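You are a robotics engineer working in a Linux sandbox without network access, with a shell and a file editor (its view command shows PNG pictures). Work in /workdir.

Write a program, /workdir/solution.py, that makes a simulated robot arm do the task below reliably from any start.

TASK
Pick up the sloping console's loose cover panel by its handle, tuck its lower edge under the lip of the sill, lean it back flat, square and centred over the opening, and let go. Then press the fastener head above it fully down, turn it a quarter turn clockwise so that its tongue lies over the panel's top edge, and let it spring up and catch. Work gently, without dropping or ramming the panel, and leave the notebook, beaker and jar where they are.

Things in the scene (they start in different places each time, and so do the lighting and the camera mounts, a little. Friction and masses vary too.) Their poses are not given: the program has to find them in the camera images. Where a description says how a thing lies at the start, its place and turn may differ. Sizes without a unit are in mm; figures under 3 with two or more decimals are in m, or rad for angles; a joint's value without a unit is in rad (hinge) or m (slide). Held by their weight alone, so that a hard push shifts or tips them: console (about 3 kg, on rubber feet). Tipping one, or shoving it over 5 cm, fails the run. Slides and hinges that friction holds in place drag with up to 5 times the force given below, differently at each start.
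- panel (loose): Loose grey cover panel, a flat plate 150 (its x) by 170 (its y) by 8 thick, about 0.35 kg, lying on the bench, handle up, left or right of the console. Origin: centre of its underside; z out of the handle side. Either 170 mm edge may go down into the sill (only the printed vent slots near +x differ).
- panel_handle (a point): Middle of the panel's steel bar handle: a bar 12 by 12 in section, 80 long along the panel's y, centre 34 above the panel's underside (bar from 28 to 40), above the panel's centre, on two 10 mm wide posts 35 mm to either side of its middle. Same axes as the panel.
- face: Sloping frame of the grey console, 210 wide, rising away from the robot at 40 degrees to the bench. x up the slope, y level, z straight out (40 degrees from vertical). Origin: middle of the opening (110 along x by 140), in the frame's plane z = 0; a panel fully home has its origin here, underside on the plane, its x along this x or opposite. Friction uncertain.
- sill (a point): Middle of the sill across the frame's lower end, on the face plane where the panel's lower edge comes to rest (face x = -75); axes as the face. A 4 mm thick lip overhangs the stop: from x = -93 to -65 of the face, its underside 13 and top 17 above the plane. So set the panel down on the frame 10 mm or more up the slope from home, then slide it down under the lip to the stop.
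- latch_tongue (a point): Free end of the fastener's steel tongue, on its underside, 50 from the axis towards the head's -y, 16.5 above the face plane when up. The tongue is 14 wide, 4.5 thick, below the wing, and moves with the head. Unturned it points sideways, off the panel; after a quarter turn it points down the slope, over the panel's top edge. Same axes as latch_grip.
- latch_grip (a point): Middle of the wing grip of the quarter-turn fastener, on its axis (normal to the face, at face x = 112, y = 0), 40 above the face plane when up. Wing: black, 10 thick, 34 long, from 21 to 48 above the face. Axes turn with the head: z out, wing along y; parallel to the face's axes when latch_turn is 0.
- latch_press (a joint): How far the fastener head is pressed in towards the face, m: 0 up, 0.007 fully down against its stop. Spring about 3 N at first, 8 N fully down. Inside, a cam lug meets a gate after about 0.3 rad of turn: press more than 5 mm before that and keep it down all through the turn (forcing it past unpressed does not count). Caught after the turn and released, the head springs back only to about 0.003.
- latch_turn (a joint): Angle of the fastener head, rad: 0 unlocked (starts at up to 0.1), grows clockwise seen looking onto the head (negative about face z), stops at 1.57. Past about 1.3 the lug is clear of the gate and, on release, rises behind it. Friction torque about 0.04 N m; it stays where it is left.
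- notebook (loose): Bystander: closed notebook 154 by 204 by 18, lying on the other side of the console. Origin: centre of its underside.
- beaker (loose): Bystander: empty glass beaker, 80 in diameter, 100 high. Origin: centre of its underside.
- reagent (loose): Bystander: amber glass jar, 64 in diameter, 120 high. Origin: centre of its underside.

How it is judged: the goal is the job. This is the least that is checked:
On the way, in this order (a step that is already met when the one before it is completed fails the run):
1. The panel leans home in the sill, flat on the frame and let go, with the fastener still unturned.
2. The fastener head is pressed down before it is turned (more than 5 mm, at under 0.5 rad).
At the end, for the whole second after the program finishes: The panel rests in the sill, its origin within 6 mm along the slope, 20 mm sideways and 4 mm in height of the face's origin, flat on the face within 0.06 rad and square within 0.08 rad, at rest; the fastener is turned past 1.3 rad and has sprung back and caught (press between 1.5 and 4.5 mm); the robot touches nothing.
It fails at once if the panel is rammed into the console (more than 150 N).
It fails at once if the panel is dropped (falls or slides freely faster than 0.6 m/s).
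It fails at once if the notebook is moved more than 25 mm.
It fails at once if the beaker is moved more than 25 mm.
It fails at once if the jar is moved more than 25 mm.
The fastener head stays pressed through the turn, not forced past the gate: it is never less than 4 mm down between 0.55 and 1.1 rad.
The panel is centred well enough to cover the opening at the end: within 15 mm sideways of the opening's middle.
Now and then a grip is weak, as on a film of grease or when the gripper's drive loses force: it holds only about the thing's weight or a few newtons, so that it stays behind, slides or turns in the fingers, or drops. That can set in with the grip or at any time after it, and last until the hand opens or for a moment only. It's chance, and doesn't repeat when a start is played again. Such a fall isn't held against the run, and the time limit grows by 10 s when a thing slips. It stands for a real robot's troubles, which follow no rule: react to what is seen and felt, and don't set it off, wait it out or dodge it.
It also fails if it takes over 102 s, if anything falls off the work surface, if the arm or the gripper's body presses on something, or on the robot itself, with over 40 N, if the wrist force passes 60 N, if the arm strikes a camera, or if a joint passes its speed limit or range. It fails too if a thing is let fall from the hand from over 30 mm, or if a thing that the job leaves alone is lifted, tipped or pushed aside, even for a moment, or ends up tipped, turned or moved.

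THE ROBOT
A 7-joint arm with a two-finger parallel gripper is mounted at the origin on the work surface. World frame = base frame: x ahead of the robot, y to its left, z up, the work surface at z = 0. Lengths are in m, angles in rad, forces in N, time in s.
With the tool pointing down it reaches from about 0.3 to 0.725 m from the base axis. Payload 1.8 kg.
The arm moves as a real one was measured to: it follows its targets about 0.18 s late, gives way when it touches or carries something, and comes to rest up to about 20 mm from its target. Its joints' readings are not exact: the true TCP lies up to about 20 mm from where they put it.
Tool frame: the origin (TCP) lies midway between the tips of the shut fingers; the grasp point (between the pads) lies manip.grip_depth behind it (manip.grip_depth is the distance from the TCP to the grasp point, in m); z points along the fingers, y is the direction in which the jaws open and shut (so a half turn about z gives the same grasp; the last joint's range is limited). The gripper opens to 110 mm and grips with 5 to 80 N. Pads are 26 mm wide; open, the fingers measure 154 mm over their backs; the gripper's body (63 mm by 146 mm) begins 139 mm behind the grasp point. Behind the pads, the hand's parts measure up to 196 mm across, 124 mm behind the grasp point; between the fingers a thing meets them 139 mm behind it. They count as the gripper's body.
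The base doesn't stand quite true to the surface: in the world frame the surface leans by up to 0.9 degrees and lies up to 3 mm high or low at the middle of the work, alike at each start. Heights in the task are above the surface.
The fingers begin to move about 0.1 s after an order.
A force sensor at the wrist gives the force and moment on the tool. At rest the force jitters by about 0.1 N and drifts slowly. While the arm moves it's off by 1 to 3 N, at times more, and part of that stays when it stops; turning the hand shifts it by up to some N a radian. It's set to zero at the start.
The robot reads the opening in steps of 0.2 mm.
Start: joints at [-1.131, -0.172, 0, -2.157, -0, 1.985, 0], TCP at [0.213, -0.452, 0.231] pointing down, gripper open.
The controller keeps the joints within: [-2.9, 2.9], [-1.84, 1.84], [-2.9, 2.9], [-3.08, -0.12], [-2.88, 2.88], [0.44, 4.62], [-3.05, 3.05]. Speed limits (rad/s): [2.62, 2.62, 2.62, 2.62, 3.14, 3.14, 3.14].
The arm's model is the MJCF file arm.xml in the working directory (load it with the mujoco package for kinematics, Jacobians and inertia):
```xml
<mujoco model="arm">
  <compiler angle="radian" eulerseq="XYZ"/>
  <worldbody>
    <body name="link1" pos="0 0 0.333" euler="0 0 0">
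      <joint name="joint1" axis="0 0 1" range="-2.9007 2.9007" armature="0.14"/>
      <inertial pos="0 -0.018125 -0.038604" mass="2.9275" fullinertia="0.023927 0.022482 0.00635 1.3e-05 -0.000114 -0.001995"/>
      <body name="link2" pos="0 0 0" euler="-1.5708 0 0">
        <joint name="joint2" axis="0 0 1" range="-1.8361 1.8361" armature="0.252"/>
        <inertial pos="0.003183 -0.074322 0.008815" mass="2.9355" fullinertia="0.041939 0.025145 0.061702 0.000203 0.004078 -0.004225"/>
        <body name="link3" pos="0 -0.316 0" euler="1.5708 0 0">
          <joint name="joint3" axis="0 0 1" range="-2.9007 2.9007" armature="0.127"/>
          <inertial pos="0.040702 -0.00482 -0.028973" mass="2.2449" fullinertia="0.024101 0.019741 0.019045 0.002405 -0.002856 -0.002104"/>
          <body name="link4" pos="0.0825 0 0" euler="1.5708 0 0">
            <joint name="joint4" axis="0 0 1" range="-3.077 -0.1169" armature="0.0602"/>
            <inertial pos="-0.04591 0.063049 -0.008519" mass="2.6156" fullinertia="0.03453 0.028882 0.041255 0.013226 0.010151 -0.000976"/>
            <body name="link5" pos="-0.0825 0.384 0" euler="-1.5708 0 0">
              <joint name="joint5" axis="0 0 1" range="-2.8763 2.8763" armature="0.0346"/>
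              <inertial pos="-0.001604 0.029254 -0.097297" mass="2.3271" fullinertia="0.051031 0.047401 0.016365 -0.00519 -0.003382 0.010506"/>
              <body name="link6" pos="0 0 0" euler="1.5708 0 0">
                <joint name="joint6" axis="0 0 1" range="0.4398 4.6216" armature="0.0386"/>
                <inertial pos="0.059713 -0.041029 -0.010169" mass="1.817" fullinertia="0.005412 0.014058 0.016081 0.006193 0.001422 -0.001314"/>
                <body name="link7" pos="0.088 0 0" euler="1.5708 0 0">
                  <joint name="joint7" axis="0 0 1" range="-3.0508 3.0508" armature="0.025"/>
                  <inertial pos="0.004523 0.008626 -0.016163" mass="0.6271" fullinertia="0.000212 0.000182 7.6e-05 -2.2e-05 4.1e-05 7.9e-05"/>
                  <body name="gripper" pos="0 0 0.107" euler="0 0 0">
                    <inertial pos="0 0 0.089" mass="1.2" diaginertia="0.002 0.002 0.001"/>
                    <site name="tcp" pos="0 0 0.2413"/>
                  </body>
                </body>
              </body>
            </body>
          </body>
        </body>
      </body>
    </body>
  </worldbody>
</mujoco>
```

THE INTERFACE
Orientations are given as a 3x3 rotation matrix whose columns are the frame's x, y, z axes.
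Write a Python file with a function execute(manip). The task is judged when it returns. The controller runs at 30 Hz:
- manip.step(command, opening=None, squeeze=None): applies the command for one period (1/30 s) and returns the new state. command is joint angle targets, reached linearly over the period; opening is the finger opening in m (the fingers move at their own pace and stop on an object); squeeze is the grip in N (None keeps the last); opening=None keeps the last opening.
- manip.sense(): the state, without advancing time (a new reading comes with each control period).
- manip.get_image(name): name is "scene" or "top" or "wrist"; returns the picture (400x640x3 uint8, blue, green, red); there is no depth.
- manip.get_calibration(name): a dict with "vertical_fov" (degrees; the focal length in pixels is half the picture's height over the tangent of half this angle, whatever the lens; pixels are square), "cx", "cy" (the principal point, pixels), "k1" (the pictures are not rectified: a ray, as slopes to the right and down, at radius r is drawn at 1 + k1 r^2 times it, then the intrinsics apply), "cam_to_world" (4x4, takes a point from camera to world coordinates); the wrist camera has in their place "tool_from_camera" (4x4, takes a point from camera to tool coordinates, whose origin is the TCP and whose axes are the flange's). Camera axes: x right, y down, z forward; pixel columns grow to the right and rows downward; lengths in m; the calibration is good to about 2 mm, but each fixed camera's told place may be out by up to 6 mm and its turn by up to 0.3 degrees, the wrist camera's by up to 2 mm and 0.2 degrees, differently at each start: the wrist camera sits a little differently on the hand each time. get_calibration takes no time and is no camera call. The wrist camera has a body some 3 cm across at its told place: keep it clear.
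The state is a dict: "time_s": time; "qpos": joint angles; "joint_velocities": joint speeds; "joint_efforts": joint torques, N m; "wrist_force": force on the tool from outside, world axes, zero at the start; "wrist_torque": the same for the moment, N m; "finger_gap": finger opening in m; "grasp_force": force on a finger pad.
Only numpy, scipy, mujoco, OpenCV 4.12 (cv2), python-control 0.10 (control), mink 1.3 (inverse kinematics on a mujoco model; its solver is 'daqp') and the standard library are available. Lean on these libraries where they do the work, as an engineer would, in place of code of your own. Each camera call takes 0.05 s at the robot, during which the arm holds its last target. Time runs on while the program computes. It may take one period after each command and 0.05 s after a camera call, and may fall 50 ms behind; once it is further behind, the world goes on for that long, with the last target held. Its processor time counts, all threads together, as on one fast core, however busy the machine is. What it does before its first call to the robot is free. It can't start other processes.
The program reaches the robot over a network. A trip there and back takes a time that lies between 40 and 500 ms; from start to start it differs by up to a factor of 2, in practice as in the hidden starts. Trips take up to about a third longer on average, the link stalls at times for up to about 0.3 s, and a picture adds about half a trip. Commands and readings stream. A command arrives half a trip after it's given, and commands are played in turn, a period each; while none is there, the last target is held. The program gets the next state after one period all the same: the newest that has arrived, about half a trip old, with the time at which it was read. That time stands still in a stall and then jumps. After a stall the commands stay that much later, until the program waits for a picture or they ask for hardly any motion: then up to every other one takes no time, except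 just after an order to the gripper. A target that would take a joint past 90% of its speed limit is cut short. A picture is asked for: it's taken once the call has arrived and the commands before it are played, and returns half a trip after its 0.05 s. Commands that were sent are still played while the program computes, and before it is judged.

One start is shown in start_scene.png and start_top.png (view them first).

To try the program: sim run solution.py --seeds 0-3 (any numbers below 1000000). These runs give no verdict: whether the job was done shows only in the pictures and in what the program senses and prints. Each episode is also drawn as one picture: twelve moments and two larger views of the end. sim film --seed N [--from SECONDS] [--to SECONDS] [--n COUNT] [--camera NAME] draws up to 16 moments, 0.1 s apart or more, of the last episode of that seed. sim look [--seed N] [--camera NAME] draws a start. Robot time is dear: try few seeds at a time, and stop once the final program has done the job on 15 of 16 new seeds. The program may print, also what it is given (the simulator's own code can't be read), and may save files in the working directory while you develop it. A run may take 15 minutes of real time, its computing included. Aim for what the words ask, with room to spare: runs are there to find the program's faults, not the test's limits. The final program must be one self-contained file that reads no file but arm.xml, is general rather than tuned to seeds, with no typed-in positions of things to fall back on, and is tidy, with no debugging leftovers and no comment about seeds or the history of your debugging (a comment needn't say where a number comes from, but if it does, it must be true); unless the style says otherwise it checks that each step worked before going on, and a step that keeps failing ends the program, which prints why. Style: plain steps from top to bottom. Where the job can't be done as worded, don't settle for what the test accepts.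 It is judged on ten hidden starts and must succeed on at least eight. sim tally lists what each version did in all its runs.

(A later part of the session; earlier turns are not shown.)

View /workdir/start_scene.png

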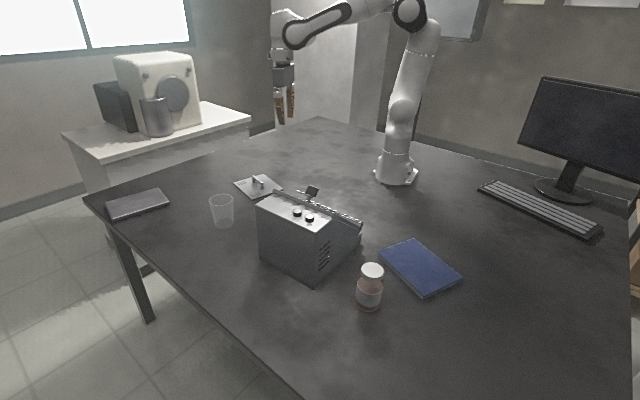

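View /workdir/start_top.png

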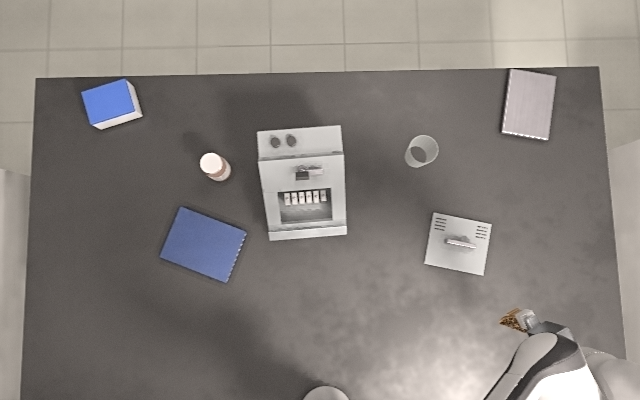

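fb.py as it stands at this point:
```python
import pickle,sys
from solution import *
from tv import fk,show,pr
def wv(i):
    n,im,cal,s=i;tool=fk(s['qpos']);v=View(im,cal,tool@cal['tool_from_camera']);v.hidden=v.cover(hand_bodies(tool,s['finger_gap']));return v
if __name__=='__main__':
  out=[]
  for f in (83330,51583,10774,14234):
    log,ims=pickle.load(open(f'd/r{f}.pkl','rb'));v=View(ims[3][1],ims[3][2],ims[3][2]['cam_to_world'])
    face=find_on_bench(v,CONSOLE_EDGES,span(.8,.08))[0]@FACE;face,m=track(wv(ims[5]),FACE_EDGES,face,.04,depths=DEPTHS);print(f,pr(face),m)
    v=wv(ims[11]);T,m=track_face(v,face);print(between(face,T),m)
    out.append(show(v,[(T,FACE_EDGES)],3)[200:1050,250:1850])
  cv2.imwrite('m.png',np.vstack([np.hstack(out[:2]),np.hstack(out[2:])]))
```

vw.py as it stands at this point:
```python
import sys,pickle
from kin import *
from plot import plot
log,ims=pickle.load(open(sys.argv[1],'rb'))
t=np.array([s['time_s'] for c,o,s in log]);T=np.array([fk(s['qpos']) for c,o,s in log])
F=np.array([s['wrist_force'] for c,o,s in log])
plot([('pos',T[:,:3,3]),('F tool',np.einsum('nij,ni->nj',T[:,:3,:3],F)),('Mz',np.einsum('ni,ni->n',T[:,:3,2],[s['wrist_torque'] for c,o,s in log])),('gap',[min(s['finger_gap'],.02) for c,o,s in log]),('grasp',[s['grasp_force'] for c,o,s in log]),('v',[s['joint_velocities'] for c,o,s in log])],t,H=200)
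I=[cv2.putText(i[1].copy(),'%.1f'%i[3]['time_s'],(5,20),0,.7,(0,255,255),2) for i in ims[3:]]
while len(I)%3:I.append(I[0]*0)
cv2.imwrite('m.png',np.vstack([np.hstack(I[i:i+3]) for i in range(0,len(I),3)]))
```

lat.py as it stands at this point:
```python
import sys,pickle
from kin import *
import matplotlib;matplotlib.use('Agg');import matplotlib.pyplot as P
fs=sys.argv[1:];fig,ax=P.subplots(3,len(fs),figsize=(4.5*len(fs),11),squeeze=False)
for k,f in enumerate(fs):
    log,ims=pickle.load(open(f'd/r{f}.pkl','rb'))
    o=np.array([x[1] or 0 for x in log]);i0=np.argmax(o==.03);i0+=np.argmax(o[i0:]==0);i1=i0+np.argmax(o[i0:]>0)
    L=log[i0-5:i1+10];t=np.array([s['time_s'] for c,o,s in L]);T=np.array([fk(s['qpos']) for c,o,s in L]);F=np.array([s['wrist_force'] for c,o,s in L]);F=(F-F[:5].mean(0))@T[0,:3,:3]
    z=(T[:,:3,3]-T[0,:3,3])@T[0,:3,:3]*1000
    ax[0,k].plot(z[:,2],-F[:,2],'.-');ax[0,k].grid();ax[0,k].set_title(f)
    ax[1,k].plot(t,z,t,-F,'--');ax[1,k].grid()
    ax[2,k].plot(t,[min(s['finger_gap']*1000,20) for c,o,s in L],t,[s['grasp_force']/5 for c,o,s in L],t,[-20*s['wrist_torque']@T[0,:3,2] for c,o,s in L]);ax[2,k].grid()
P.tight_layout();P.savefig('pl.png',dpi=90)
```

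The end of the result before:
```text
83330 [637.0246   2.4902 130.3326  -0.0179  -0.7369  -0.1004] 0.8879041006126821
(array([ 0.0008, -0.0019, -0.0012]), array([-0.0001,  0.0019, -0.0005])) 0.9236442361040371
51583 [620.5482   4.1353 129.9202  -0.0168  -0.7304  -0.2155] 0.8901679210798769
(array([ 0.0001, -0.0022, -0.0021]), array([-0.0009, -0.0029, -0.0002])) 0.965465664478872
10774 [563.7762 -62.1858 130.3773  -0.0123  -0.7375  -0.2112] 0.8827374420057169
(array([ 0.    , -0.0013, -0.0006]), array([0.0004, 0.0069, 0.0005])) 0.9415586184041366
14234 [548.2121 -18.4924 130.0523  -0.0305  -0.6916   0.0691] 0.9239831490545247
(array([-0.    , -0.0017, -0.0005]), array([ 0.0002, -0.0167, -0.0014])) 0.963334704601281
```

```bash
cd /workdir; cat > mkf.py <<'E'
import sys
src=open('dev.py').read()
F=dict(
A="def FAULT(p,o,q,log,ims): return (0.016 if 3.2<p.get('carry',0)<3.5 else o),q",
B="""_n=[]
def FAULT(p,o,q,log,ims):
    if len(ims)>=10: _n.append(0)
    return (0.016 if 30<len(_n)<39 else o),q""",
B2="""_n=[]
def FAULT(p,o,q,log,ims):
    if len(ims)>=10: _n.append(0)
    return (0.016 if 20<len(_n)<29 else o),q""",
B3="""_n=[]
def FAULT(p,o,q,log,ims):
    if len(ims)>=10: _n.append(0)
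    return (0.016 if 39<len(_n)<48 else o),q""",
C="def FAULT(p,o,q,log,ims): return (0.016 if .5<p.get('set_down',0)<.8 else o),q",
D="def FAULT(p,o,q,log,ims): return o,(5.0 if 'press_and_turn' in p or 2.5<p.get('carry',0)<9 else q)",
)
for k,v in F.items(): open(f'f{k}.py','w').write(src.replace('#FAULT',v))
E
python3 mkf.py; (sim run fA.py --seeds 5 > a.txt; sim run fB.py --seeds 6 > b.txt; sim run fC.py --seeds 7 > c.txt; sim run fD.py --seeds 8 > d.txt) 2>&1; cat a.txt b.txt c.txt d.txt
```

```text
seed 5: ran (64.99 s, 2.13 s of it while the program computed)
  peaks (forces smoothed over 0.04 s; joint_speed as a share of its limit): {'wrist_N': 18.18, 'joint_speed': 0.49}
  printed:
           find_on_bench 0.88
           find_on_bench 1.0
           track_panel 1.0
           track_panel 1.0
     15.1 s  holding the panel
           track_panel 1.0
     16.7 s  the panel has moved in the fingers
           find_fallen 1.0
       again [-0.1618  0.3659 -0.0079] [ 0.0168 -0.0404 -0.5452]
           track_panel 0.99
     27.9 s  holding the panel
           track_panel 1.0
       hold [ 0.0012 -0.0005  0.0004] [ 0.0007  0.0004 -0.0017]
           track_panel 1.0
       hold [-0.0001  0.0002 -0.0002] [ 0.0031  0.     -0.0008]
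           track_panel 0.92
           track_face 0.82 [-0.0043  0.0017  0.0011] [0.0012 0.0036 0.0027]
       down [ 0.0163 -0.0007 -0.007 ] [-3.3378 -1.0011 -1.9823]
       flat [-0.0001 -0.0005 -0.0018] [ 1.7189 -0.7472 -2.0166]
           track_face 0.9 [ 0.0051 -0.0034 -0.0018] [-0.0031  0.0019 -0.003 ]
           track_panel 0.98
     49.2 s  the panel is home: -0.7 mm up the slope, 0.4 mm sideways, turned -0.001 rad
     58.7 s  the head is turned and has risen 3.1 mm
           track_face 0.94 [-0.0007  0.0016  0.001 ] [ 0.0029 -0.0005  0.001 ]
           head_turn 0.75
     63.4 s  the fastener stands at 1.58 rad
           track_panel 0.97
     63.5 s  the panel is home: -0.6 mm up the slope, 0.5 mm sideways, turned -0.003 rad
     63.5 s  done
    LOG d/r83330.pkl
seed 5 drawn, picture: /workdir/pics/film_9_5.png
1 run
seed 6: ran (80.24 s, 2.92 s of it while the program computed)
  peaks (forces smoothed over 0.04 s; joint_speed as a share of its limit): {'wrist_N': 18.65, 'joint_speed': 0.5}
  printed:
           find_on_bench 1.0
           find_on_bench 1.0
           track_panel 1.0
           track_panel 1.0
     14.9 s  holding the panel
           track_panel 0.99
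       hold [0.0012 0.0002 0.0001] [0.0035 0.0006 0.0012]
           track_panel 0.98
       hold [0.     0.0001 0.0002] [0.0007 0.0006 0.0005]
     22.1 s  the panel has slipped out of the fingers
           find_fallen 1.0
       again [-0.1804  0.007  -0.0073] [-0.0134 -0.0329 -0.0463]
           track_panel 0.99
     30.8 s  holding the panel
           track_panel 0.99
       hold [ 0.0008  0.0008 -0.0001] [0.0023 0.0008 0.0009]
           track_panel 0.99
       hold [ 0.     -0.     -0.0001] [-0.0005  0.0009  0.0003]
           track_panel 0.62
           track_face 0.82 [-0.0046  0.0017  0.0002] [0.0025 0.0021 0.0034]
     41.4 s  the lower edge is not on the frame (-7 mm up, 0.6 N)
           track_panel 0.58
           track_face 0.85 [-0.0003 -0.0003  0.0001] [0.001  0.0014 0.0001]
     49.4 s  the lower edge is not on the frame (-6 mm up, 0.6 N)
           track_panel 0.57
           track_face 0.91 [ 0.002   0.0008 -0.0002] [-0.0008 -0.0033  0.002 ]
       down [ 0.016  -0.     -0.0063] [-2.999  -0.9754  1.8244]
       flat [-0.0088 -0.0004  0.0001] [-0.5571 -1.6538  6.1567]
           track_face 0.94 [ 0.0033 -0.004  -0.0014] [-0.0062 -0.     -0.0036]
           track_panel 0.88
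     63.9 s  the panel is home: -0.5 mm up the slope, -1.8 mm sideways, turned 0.005 rad
     73.9 s  the head is turned and has risen 3.3 mm
           track_face 0.94 [-0.0005  0.0018  0.0014] [0.0031 0.0012 0.0002]
           head_turn 0.71
     78.5 s  the fastener stands at 1.57 rad
           track_panel 0.93
     78.8 s  the panel is home: -0.4 mm up the slope, -1.7 mm sideways, turned 0.003 rad
     78.8 s  done
    LOG d/r65101.pkl
seed 6 drawn, picture: /workdir/pics/film_10_6.png
1 run
seed 7: ran (78.45 s, 4.34 s of it while the program computed)
  peaks (forces smoothed over 0.04 s; joint_speed as a share of its limit): {'wrist_N': 21.08, 'joint_speed': 0.49}
  printed:
           find_on_bench 0.89
           find_on_bench 1.0
           track_panel 1.0
           track_panel 1.0
     15.6 s  holding the panel
           track_panel 1.0
       hold [-0.0009  0.0018  0.0001] [0.0022 0.0009 0.0018]
           track_panel 1.0
       hold [ 0.     -0.0001  0.0001] [ 0.0009  0.001  -0.0003]
           track_panel 0.79
           track_face 0.77 [-0.0034  0.0016  0.0011] [ 0.0051 -0.0037  0.0041]
     24.6 s  the panel has slipped out of the fingers
           find_fallen 0.62
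       again [-0.0103  0.0173  0.1037] [ 0.0001 -0.714  -0.008 ]
           track_panel 0.66
     33.8 s  the fingers did not shut on the handle
           find_fallen 0.58
           find_fallen 0.99
       again [-0.3509  0.0043 -0.0084] [0.0218 0.0046 0.1634]
           track_panel 1.0
     45.9 s  holding the panel
           track_panel 1.0
       hold [-0.0003  0.0025  0.0001] [0.0028 0.0001 0.0021]
           track_panel 1.0
       hold [-0.  0.  0.] [ 0.0004  0.0001 -0.0001]
           track_panel 0.77
           track_face 0.78 [-0.0031  0.0016  0.0016] [ 0.0078 -0.007   0.0033]
       down [ 0.0185  0.0015 -0.0005] [-3.1277 -0.6525  2.129 ]
       flat [-0.0018  0.0029  0.0043] [-1.0394 -2.2284 20.9958]
           track_face 0.91 [ 0.0036 -0.0036 -0.003 ] [-0.0088 -0.0011  0.0011]
           track_panel 0.95
     63.1 s  the panel is home: 0.3 mm up the slope, 3.8 mm sideways, turned 0.001 rad
     72.3 s  the head is turned and has risen 2.5 mm
           track_face 0.89 [-0.      0.002   0.0013] [ 0.0025  0.0074 -0.003 ]
           head_turn 0.78
     76.9 s  the fastener stands at 1.57 rad
           track_panel 0.98
     77.0 s  the panel is home: -0.2 mm up the slope, 3.7 mm sideways, turned 0.001 rad
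     77.0 s  done
    LOG d/r65309.pkl
seed 7 drawn, picture: /workdir/pics/film_11_7.png
1 run
seed 8: ran (59.07 s, 2.45 s of it while the program computed)
  peaks (forces smoothed over 0.04 s; joint_speed as a share of its limit): {'wrist_N': 10.7, 'joint_speed': 0.5}
  printed:
           find_on_bench 0.96
           find_on_bench 1.0
           track_panel 1.0
           track_panel 1.0
     14.5 s  holding the panel
           track_panel 1.0
       hold [0.001  0.0015 0.0001] [ 0.0014 -0.0003  0.0008]
     17.4 s  the grip has gone weak
           find_fallen 1.0
       again [-0.1997  0.3384 -0.0071] [-0.0222 -0.0366 -0.2842]
           track_panel 1.0
     30.0 s  holding the panel
           track_panel 1.0
       hold [0.0007 0.0011 0.0002] [-0.0027  0.0006  0.0011]
           track_panel 1.0
       hold [ 0.      0.0001 -0.0001] [ 0.001   0.0009 -0.0005]
           track_panel 0.84
           track_face 0.99 [-0.0023  0.0025 -0.0008] [-0.0011  0.002  -0.0001]
     42.2 s  the lower edge is not on the frame (-7 mm up, 0.1 N)
           track_panel 0.77
           track_face 0.99 [-0.0002  0.0001 -0.    ] [-0.0001  0.0003 -0.0001]
     49.1 s  the lower edge is not on the frame (-8 mm up, 0.3 N)
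           track_panel 0.78
           track_face 0.98 [-0.     -0.0002 -0.0001] [ 0.0001 -0.0001  0.0002]
     55.5 s  the lower edge is not on the frame (-8 mm up, 0.2 N)
     57.3 s  the panel's lower edge does not come down on the frame
     57.7 s  giving up: the panel cannot be put down safely here
    LOG d/r50151.pkl
seed 8 drawn, picture: /workdir/pics/film_12_8.png
1 run
```

```bash
cd /workdir; cat > ih.py <<'E'
from fb import *
out=[]
for f in sys.argv[1:]:
    log,ims=pickle.load(open(f'd/r{f}.pkl','rb'));held=None
    for i in ims:
        if i[0]!='wrist' or not .005<i[3]['finger_gap']<.014: continue
        tool=fk(i[3]['qpos']);v=wv(i)
        if held is None:
            H=HAND if i[3]['qpos'][2]>0 else spin(np.pi)@HAND;held=inv(pose(z=.016)@H)
        class R: pass
        R.tool=tool
        h,m=panel_in_hand(R,v,held);sh,tu=between(held,h);print(f,round(i[3]['time_s'],1),round(m,2),sh*1000,tu)
        if m<.95 or abs(sh[2])>.003: out.append(cv2.putText(show(v,[(tool@h,PANEL_EDGES[0])],2)[130:730,380:1020].copy(),f'{f} {i[3]["time_s"]:.1f}',(5,20),0,.7,(0,255,255),2))
while len(out)%3: out.append(out[0]*0)
cv2.imwrite('m.png',np.vstack([np.hstack(out[i:i+3]) for i in range(0,min(9,len(out)),3)]))
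E
python3 ih.py 83330 65101 65309 50151; cp m.png z.png; python3 vw.py d/r83330.pkl
```

View /workdir/z.png

View /workdir/pl.png

```text
83330 16.7 1.0 [ 1.6273 -1.1317 -4.168 ] [-0.0008 -0.0004 -0.0001]
83330 29.5 1.0 [ 1.2628 -1.4657  1.3103] [-0.0029  0.0005 -0.0016]
83330 33.6 1.0 [ 1.124  -1.2451  1.1175] [ 0.0014  0.0002 -0.0021]
83330 36.3 0.93 [-1.1664 -1.0601 -0.2295] [ 0.0181  0.002  -0.0036]
65101 16.5 1.0 [ 1.2062 -1.254   1.1075] [-0.0034  0.0004  0.0016]
65101 20.4 1.0 [ 1.1791 -1.1703  1.2765] [-0.0041  0.0004  0.0014]
65101 32.4 0.99 [ 0.8124 -0.7734 -1.3388] [-0.0048  0.0008  0.0009]
65101 34.1 1.0 [ 0.7993 -0.8195 -1.4164] [-0.0059  0.0008  0.0009]
65101 36.9 0.61 [-10.3123  -1.1726  -6.7629] [-0.0294  0.0004  0.0039]
65101 43.8 0.61 [-7.9522 -1.9205 -6.9368] [-0.0235  0.0005 -0.0004]
65101 51.8 0.58 [-9.2392  0.2783 -8.0443] [0.0228 0.0001 0.0021]
65309 17.2 1.0 [-0.8885  0.9562  0.367 ] [-0.0014  0.0008  0.0018]
65309 21.2 1.0 [-0.8764  0.8247  0.497 ] [-0.0008  0.001   0.001 ]
65309 23.9 0.8 [-2.7967  1.1926  4.4058] [0.0149 0.002  0.0053]
65309 47.5 1.0 [-0.3354  2.7086 -0.4775] [0.002  0.     0.0021]
65309 49.2 1.0 [-0.3788  2.7454 -0.3988] [0.0018 0.0001 0.0015]
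65309 52.0 0.76 [-3.0037  2.9382  5.2055] [0.0146 0.002  0.0043]
50151 16.1 1.0 [1.0096 2.0432 0.2365] [ 0.0026 -0.0004  0.0009]
50151 31.6 1.0 [0.6867 1.6448 0.0472] [-0.0014  0.0006  0.001 ]
50151 35.5 1.0 [ 0.7025  1.7764 -0.0151] [-0.0021  0.001   0.0004]
50151 38.2 0.8 [-0.8622  1.9738 -0.4383] [-0.0159  0.0025  0.0001]
50151 44.6 0.79 [-2.1188  1.8902 -9.7113] [-0.0123  0.0003  0.0016]
50151 51.5 0.78 [-2.1342  1.8769 -9.6375] [-0.0133  0.0003  0.0017]
```

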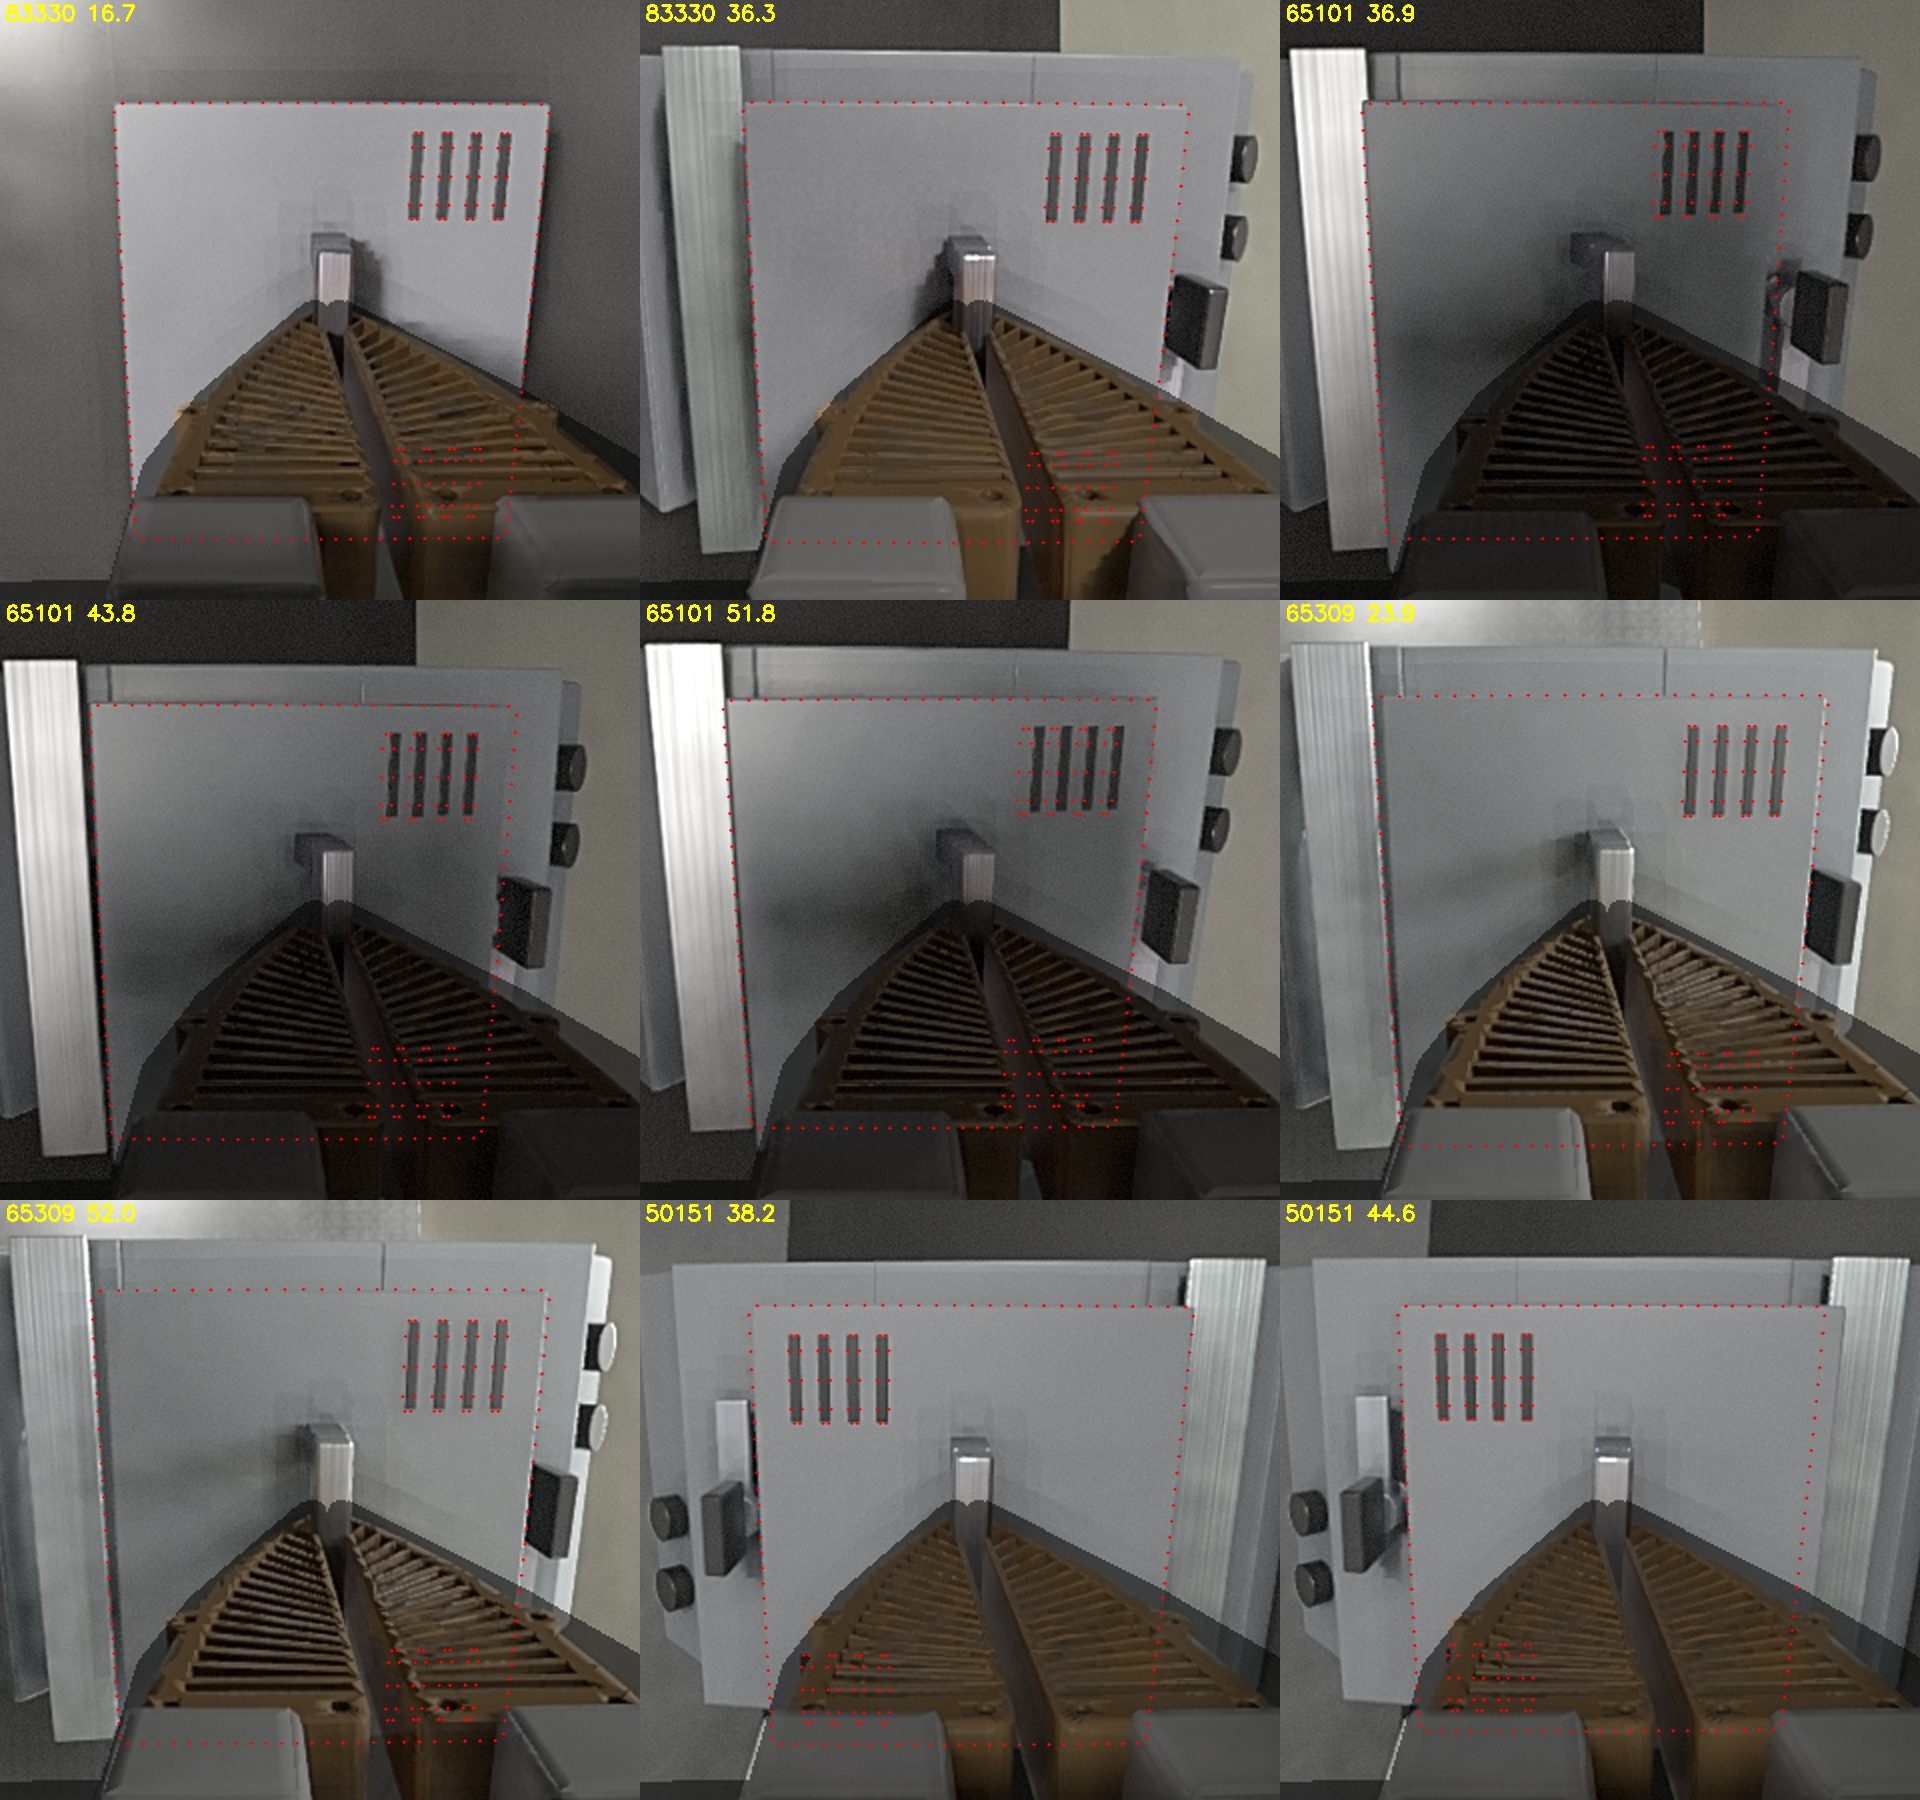

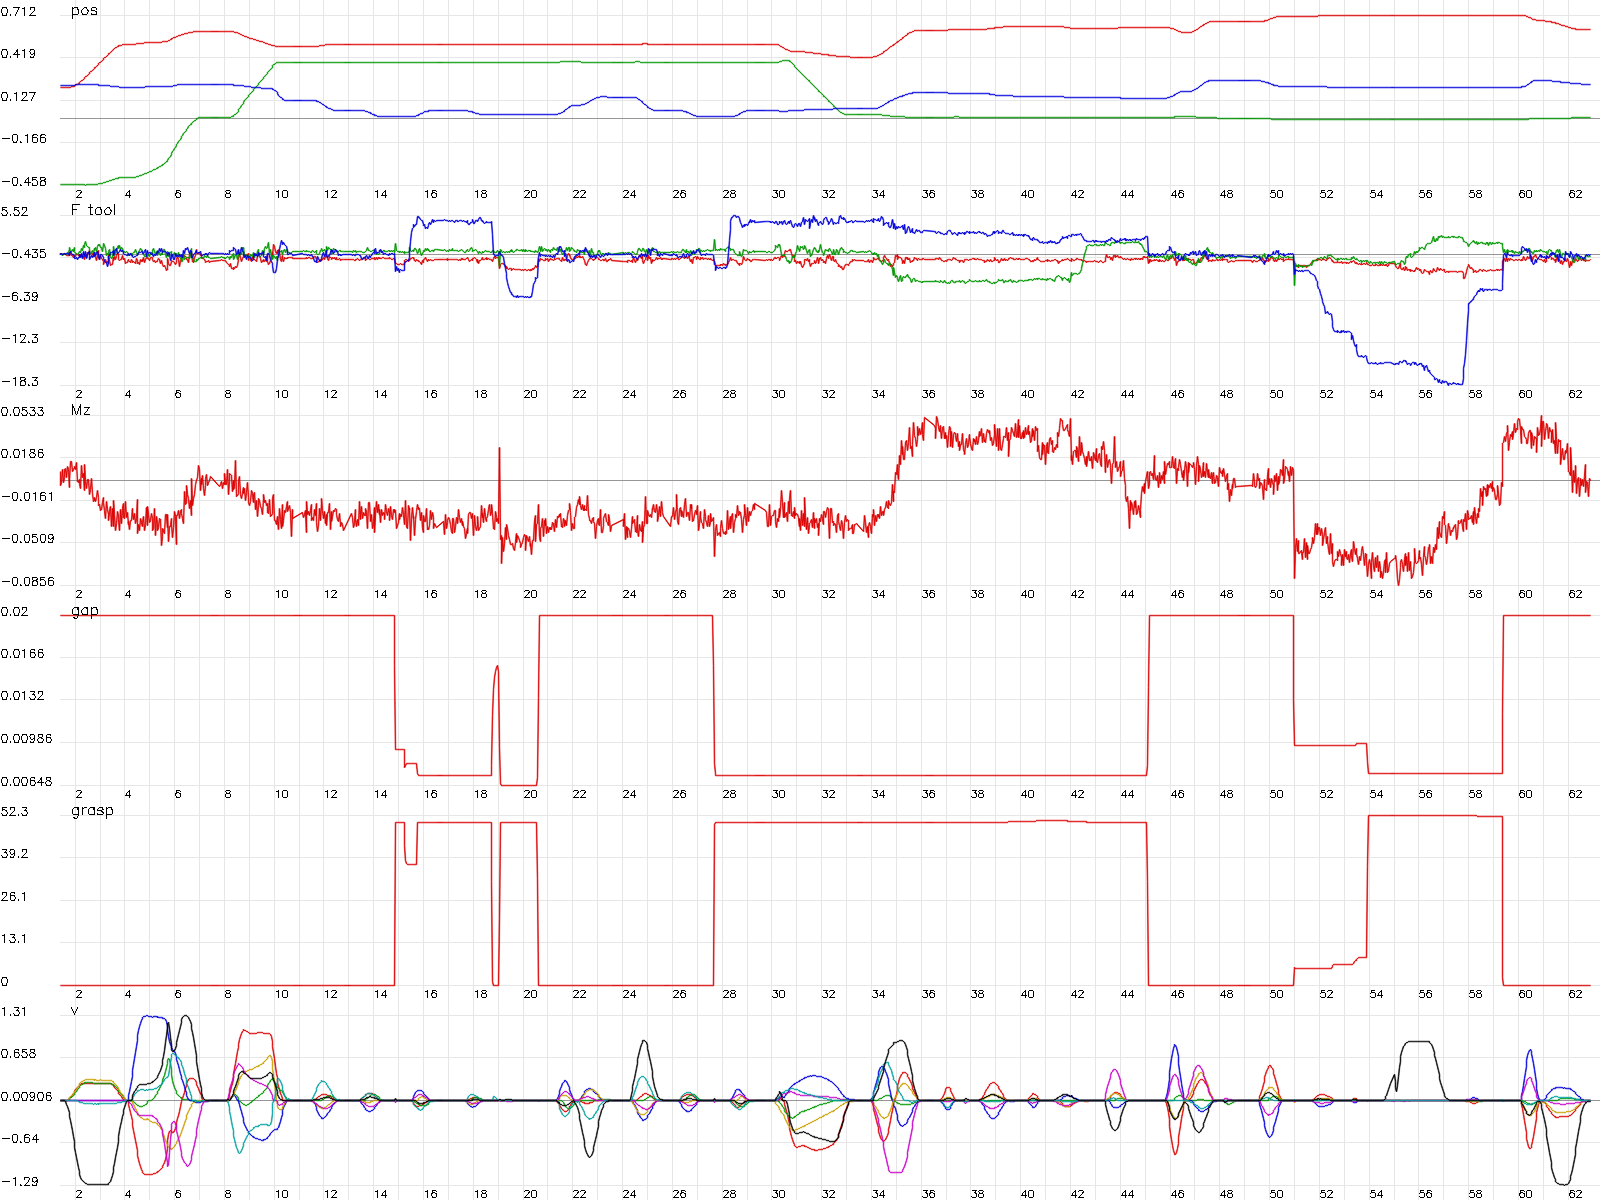

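```bash
cd /workdir; cat > ih2.py <<'E'
from fb import *
import glob
for f in sys.argv[1:] or glob.glob('d/r*.pkl'):
    log,ims=pickle.load(open(f,'rb'));held=None
    for i in ims:
        if i[0]!='wrist' or not .003<i[3]['finger_gap']<.014: continue
        tool=fk(i[3]['qpos']);v=wv(i)
        H=HAND if i[3]['qpos'][2]>0 else spin(np.pi)@HAND;held=inv(pose(z=.016)@H)
        h,m=best_of(track_panel(v,tool@held@pose(z=.034)@slope(a)@pose(z=-.034),.006,(.002,.01,.01,.05,.1,.01)) for a in (-.3,-.2,-.1,0,.1,.2,.3));h=inv(tool)@h
        sh,tu=between(held@pose(z=.034),h@pose(z=.034));print(f,'%5.1f m %.2f gap %.1f F %.0f tilt %.2f'%(i[3]['time_s'],m,i[3]['finger_gap']*1000,i[3]['grasp_force'],np.arccos(-tool[2,2])),(sh*1000).round(1),tu.round(3))
    g=np.array([(s['time_s'],s['finger_gap']*1000,s['grasp_force']) for c,o,s in log]);k=(g[1:,1]<14)&((abs(np.diff(g[:,1]))>.3)|(abs(np.diff(g[:,2]))>4));print('   ',g[1:][k].round(1).tolist())
E
python3 ih2.py
```

```text
d/r65309.pkl  17.2 m 1.00 gap 9.3 F 50 tilt 0.06 [-0.3  1.1  0.7] [-0.004  0.015  0.001]
d/r65309.pkl  21.2 m 1.00 gap 9.3 F 50 tilt 0.01 [-0.3  1.   0.8] [-0.005  0.014  0.001]
d/r65309.pkl  23.9 m 0.83 gap 9.3 F 50 tilt 0.83 [-0.9  0.6  5.5] [0.009 0.04  0.01 ]
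d/r65309.pkl  47.5 m 1.00 gap 9.3 F 50 tilt 0.03 [-0.2  2.7 -0.4] [-0.001  0.003  0.001]
d/r65309.pkl  49.2 m 1.00 gap 9.3 F 50 tilt 0.01 [-0.3  2.8 -0.4] [-0.001  0.002  0.001]
d/r65309.pkl  52.0 m 0.82 gap 9.3 F 50 tilt 0.83 [0.9 3.  7.7] [-0.016  0.082  0.012]
    [[15.4, 11.2, 3.4], [15.5, 9.3, 50.0], [24.3, 11.8, 1.9], [24.4, 13.9, 1.2], [24.6, 13.0, 0.0], [24.6, 6.6, 0.0], [24.6, 3.3, 0.0], [24.7, 1.6, 0.0], [24.7, 0.8, 0.0], [24.8, 0.5, 0.0], [25.7, 3.5, 0.0], [25.7, 12.0, 0.0], [33.5, 11.2, 0.0], [33.5, 5.5, 0.0], [33.6, 2.8, 0.0], [33.6, 1.4, 0.0], [33.6, 0.6, 0.0], [34.8, 3.5, 0.0], [34.8, 12.0, 0.0], [45.7, 11.2, 4.0], [45.7, 9.3, 50.0], [59.2, 12.5, 0.2], [64.9, 9.5, 6.3], [67.8, 7.9, 51.8], [73.0, 10.9, 2.6]]
d/r14234.pkl  17.4 m 1.00 gap 9.3 F 50 tilt 0.03 [ 0.7  1.6 -0. ] [0.    0.005 0.003]
d/r14234.pkl  21.2 m 1.00 gap 9.3 F 50 tilt 0.01 [0.4 1.5 0.8] [ 0.004 -0.005  0.003]
d/r14234.pkl  24.0 m 0.94 gap 9.3 F 50 tilt 0.79 [ 1.   2.  -2.3] [0.001 0.03  0.006]
    [[15.4, 13.4, 0.0], [15.5, 9.3, 50.0], [31.5, 11.1, 4.8], [36.8, 11.2, 3.0], [36.8, 9.8, 4.9], [39.0, 7.9, 51.6], [44.4, 9.5, 8.1]]
d/r65101.pkl  16.5 m 1.00 gap 9.3 F 50 tilt 0.03 [ 1.7 -1.2  1.2] [-0.004  0.011  0.002]
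d/r65101.pkl  20.4 m 1.00 gap 9.3 F 50 tilt 0.02 [ 1.9 -1.   1.7] [-0.007  0.015  0.002]
d/r65101.pkl  32.4 m 1.00 gap 7.3 F 50 tilt 0.03 [ 1.5 -0.5 -0.8] [-0.009  0.016  0.001]
d/r65101.pkl  34.1 m 1.00 gap 7.3 F 50 tilt 0.02 [ 1.7 -0.6 -0.9] [-0.008  0.02   0.001]
d/r65101.pkl  36.9 m 0.88 gap 7.0 F 50 tilt 0.84 [ 0.1 -1.6 -2.9] [ 0.004  0.263 -0.001]
d/r65101.pkl  43.8 m 0.83 gap 7.1 F 50 tilt 0.83 [ 0.6 -1.7 -3.1] [-0.009  0.207 -0.002]
d/r65101.pkl  51.8 m 0.86 gap 7.1 F 50 tilt 0.83 [ 1.2 -1.1 -0. ] [0.049 0.225 0.008]
    [[14.7, 11.2, 4.1], [14.8, 9.3, 49.9], [21.8, 11.8, 1.8], [21.8, 13.9, 0.4], [22.1, 13.0, 0.0], [22.1, 6.6, 0.0], [22.1, 3.3, 0.0], [22.2, 1.6, 0.0], [22.2, 0.8, 0.0], [22.2, 0.5, 0.0], [23.3, 3.5, 0.0], [23.4, 12.0, 0.0], [30.6, 11.2, 4.5], [30.6, 9.3, 50.0], [30.8, 8.2, 50.2], [30.8, 7.4, 50.0], [60.5, 10.4, 5.7], [65.6, 9.5, 6.3], [69.3, 7.4, 50.7], [74.5, 10.6, 3.1]]
d/r50151.pkl  16.1 m 1.00 gap 9.3 F 50 tilt 0.04 [0.9 2.  0.3] [ 0.002 -0.002  0.001]
d/r50151.pkl  31.6 m 1.00 gap 7.3 F 50 tilt 0.04 [ 1.   1.7 -0. ] [-0.001  0.006  0.001]
d/r50151.pkl  35.5 m 1.00 gap 7.3 F 50 tilt 0.01 [ 1.3  1.8 -0.2] [ 0.002  0.013 -0.   ]
d/r50151.pkl  38.2 m 0.85 gap 7.3 F 50 tilt 0.81 [ 1.   2.4 -1. ] [-0.005  0.043 -0.003]
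d/r50151.pkl  44.6 m 0.93 gap 7.3 F 50 tilt 0.81 [ 1.1  1.8 -1.3] [ 0.01   0.108 -0.003]
d/r50151.pkl  51.5 m 0.91 gap 7.3 F 50 tilt 0.81 [ 1.1  2.3 -1.5] [-0.011  0.111 -0.001]
    [[14.3, 11.2, 4.1], [14.4, 9.3, 50.0], [17.4, 11.2, 5.2], [29.8, 11.2, 4.3], [29.8, 9.3, 50.0], [30.0, 7.7, 50.3], [30.0, 7.3, 50.0]]
d/r51583.pkl  18.1 m 1.00 gap 9.3 F 50 tilt 0.04 [0.7 0.3 0.7] [-0.004  0.012  0.002]
d/r51583.pkl  21.9 m 1.00 gap 9.3 F 50 tilt 0.01 [ 0.9 -0.   0.8] [-0.002  0.013  0.003]
d/r51583.pkl  24.7 m 0.88 gap 9.3 F 50 tilt 0.83 [ 0.4 -0.4  4.5] [0.01  0.041 0.007]
    [[16.2, 9.3, 49.9], [32.2, 10.0, 17.7], [37.6, 13.3, 1.0], [37.6, 9.8, 5.3], [39.7, 8.4, 32.5], [39.8, 7.9, 51.1], [45.1, 8.4, 21.0]]
d/r10774.pkl  17.4 m 1.00 gap 9.3 F 50 tilt 0.04 [ 0.7 -0.3  0.1] [-0.002  0.01  -0.002]
d/r10774.pkl  20.9 m 1.00 gap 9.3 F 50 tilt 0.01 [ 0.6 -0.3 -0.1] [-0.002  0.005 -0.001]
d/r10774.pkl  24.3 m 0.95 gap 9.3 F 50 tilt 0.84 [-0.2 -0.2 -0.7] [-0.002 -0.004 -0.003]
    [[15.6, 9.6, 30.2], [15.6, 9.3, 50.0], [37.2, 9.8, 4.6], [40.3, 7.7, 50.4], [45.6, 12.6, 1.8]]
d/r83330.pkl  16.7 m 1.00 gap 7.3 F 50 tilt 0.03 [ 1.5 -1.  -4.3] [-0.002 -0.001 -0.002]
d/r83330.pkl  29.5 m 1.00 gap 7.3 F 50 tilt 0.04 [ 1.4 -1.3  1.2] [-0.003  0.005 -0.004]
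d/r83330.pkl  33.6 m 1.00 gap 7.3 F 50 tilt 0.01 [ 1.  -1.3  0.9] [ 0.002 -0.001 -0.004]
d/r83330.pkl  36.3 m 0.93 gap 7.3 F 50 tilt 0.83 [ 0.1 -1.5  0.2] [ 0.01   0.03  -0.006]
    [[14.9, 9.3, 49.9], [15.2, 7.9, 42.7], [15.3, 8.1, 38.2], [15.8, 7.4, 50.1], [18.8, 8.1, 31.8], [18.8, 12.0, 1.2], [19.0, 9.5, 20.5], [19.1, 6.6, 50.1], [20.6, 7.1, 32.7], [20.6, 13.4, 0.0], [27.7, 8.2, 49.2], [27.7, 7.4, 50.0], [45.1, 8.1, 31.7], [51.0, 13.3, 0.0], [51.0, 9.6, 5.3], [53.9, 8.4, 36.3], [54.0, 7.4, 52.2], [59.4, 12.2, 2.3]]
d/r1188.pkl  15.2 m 1.00 gap 9.3 F 50 tilt 0.04 [ 2.1  1.  -1. ] [0.002 0.004 0.002]
d/r1188.pkl  21.0 m 0.89 gap 9.3 F 50 tilt 0.81 [ 2.1  1.8 -1.9] [-0.02   0.021  0.002]
    [[13.2, 13.4, 3.9], [13.2, 9.3, 50.0], [28.2, 10.0, 19.7], [33.9, 13.3, 0.0], [34.0, 7.7, 50.0], [41.0, 8.4, 18.2]]
```

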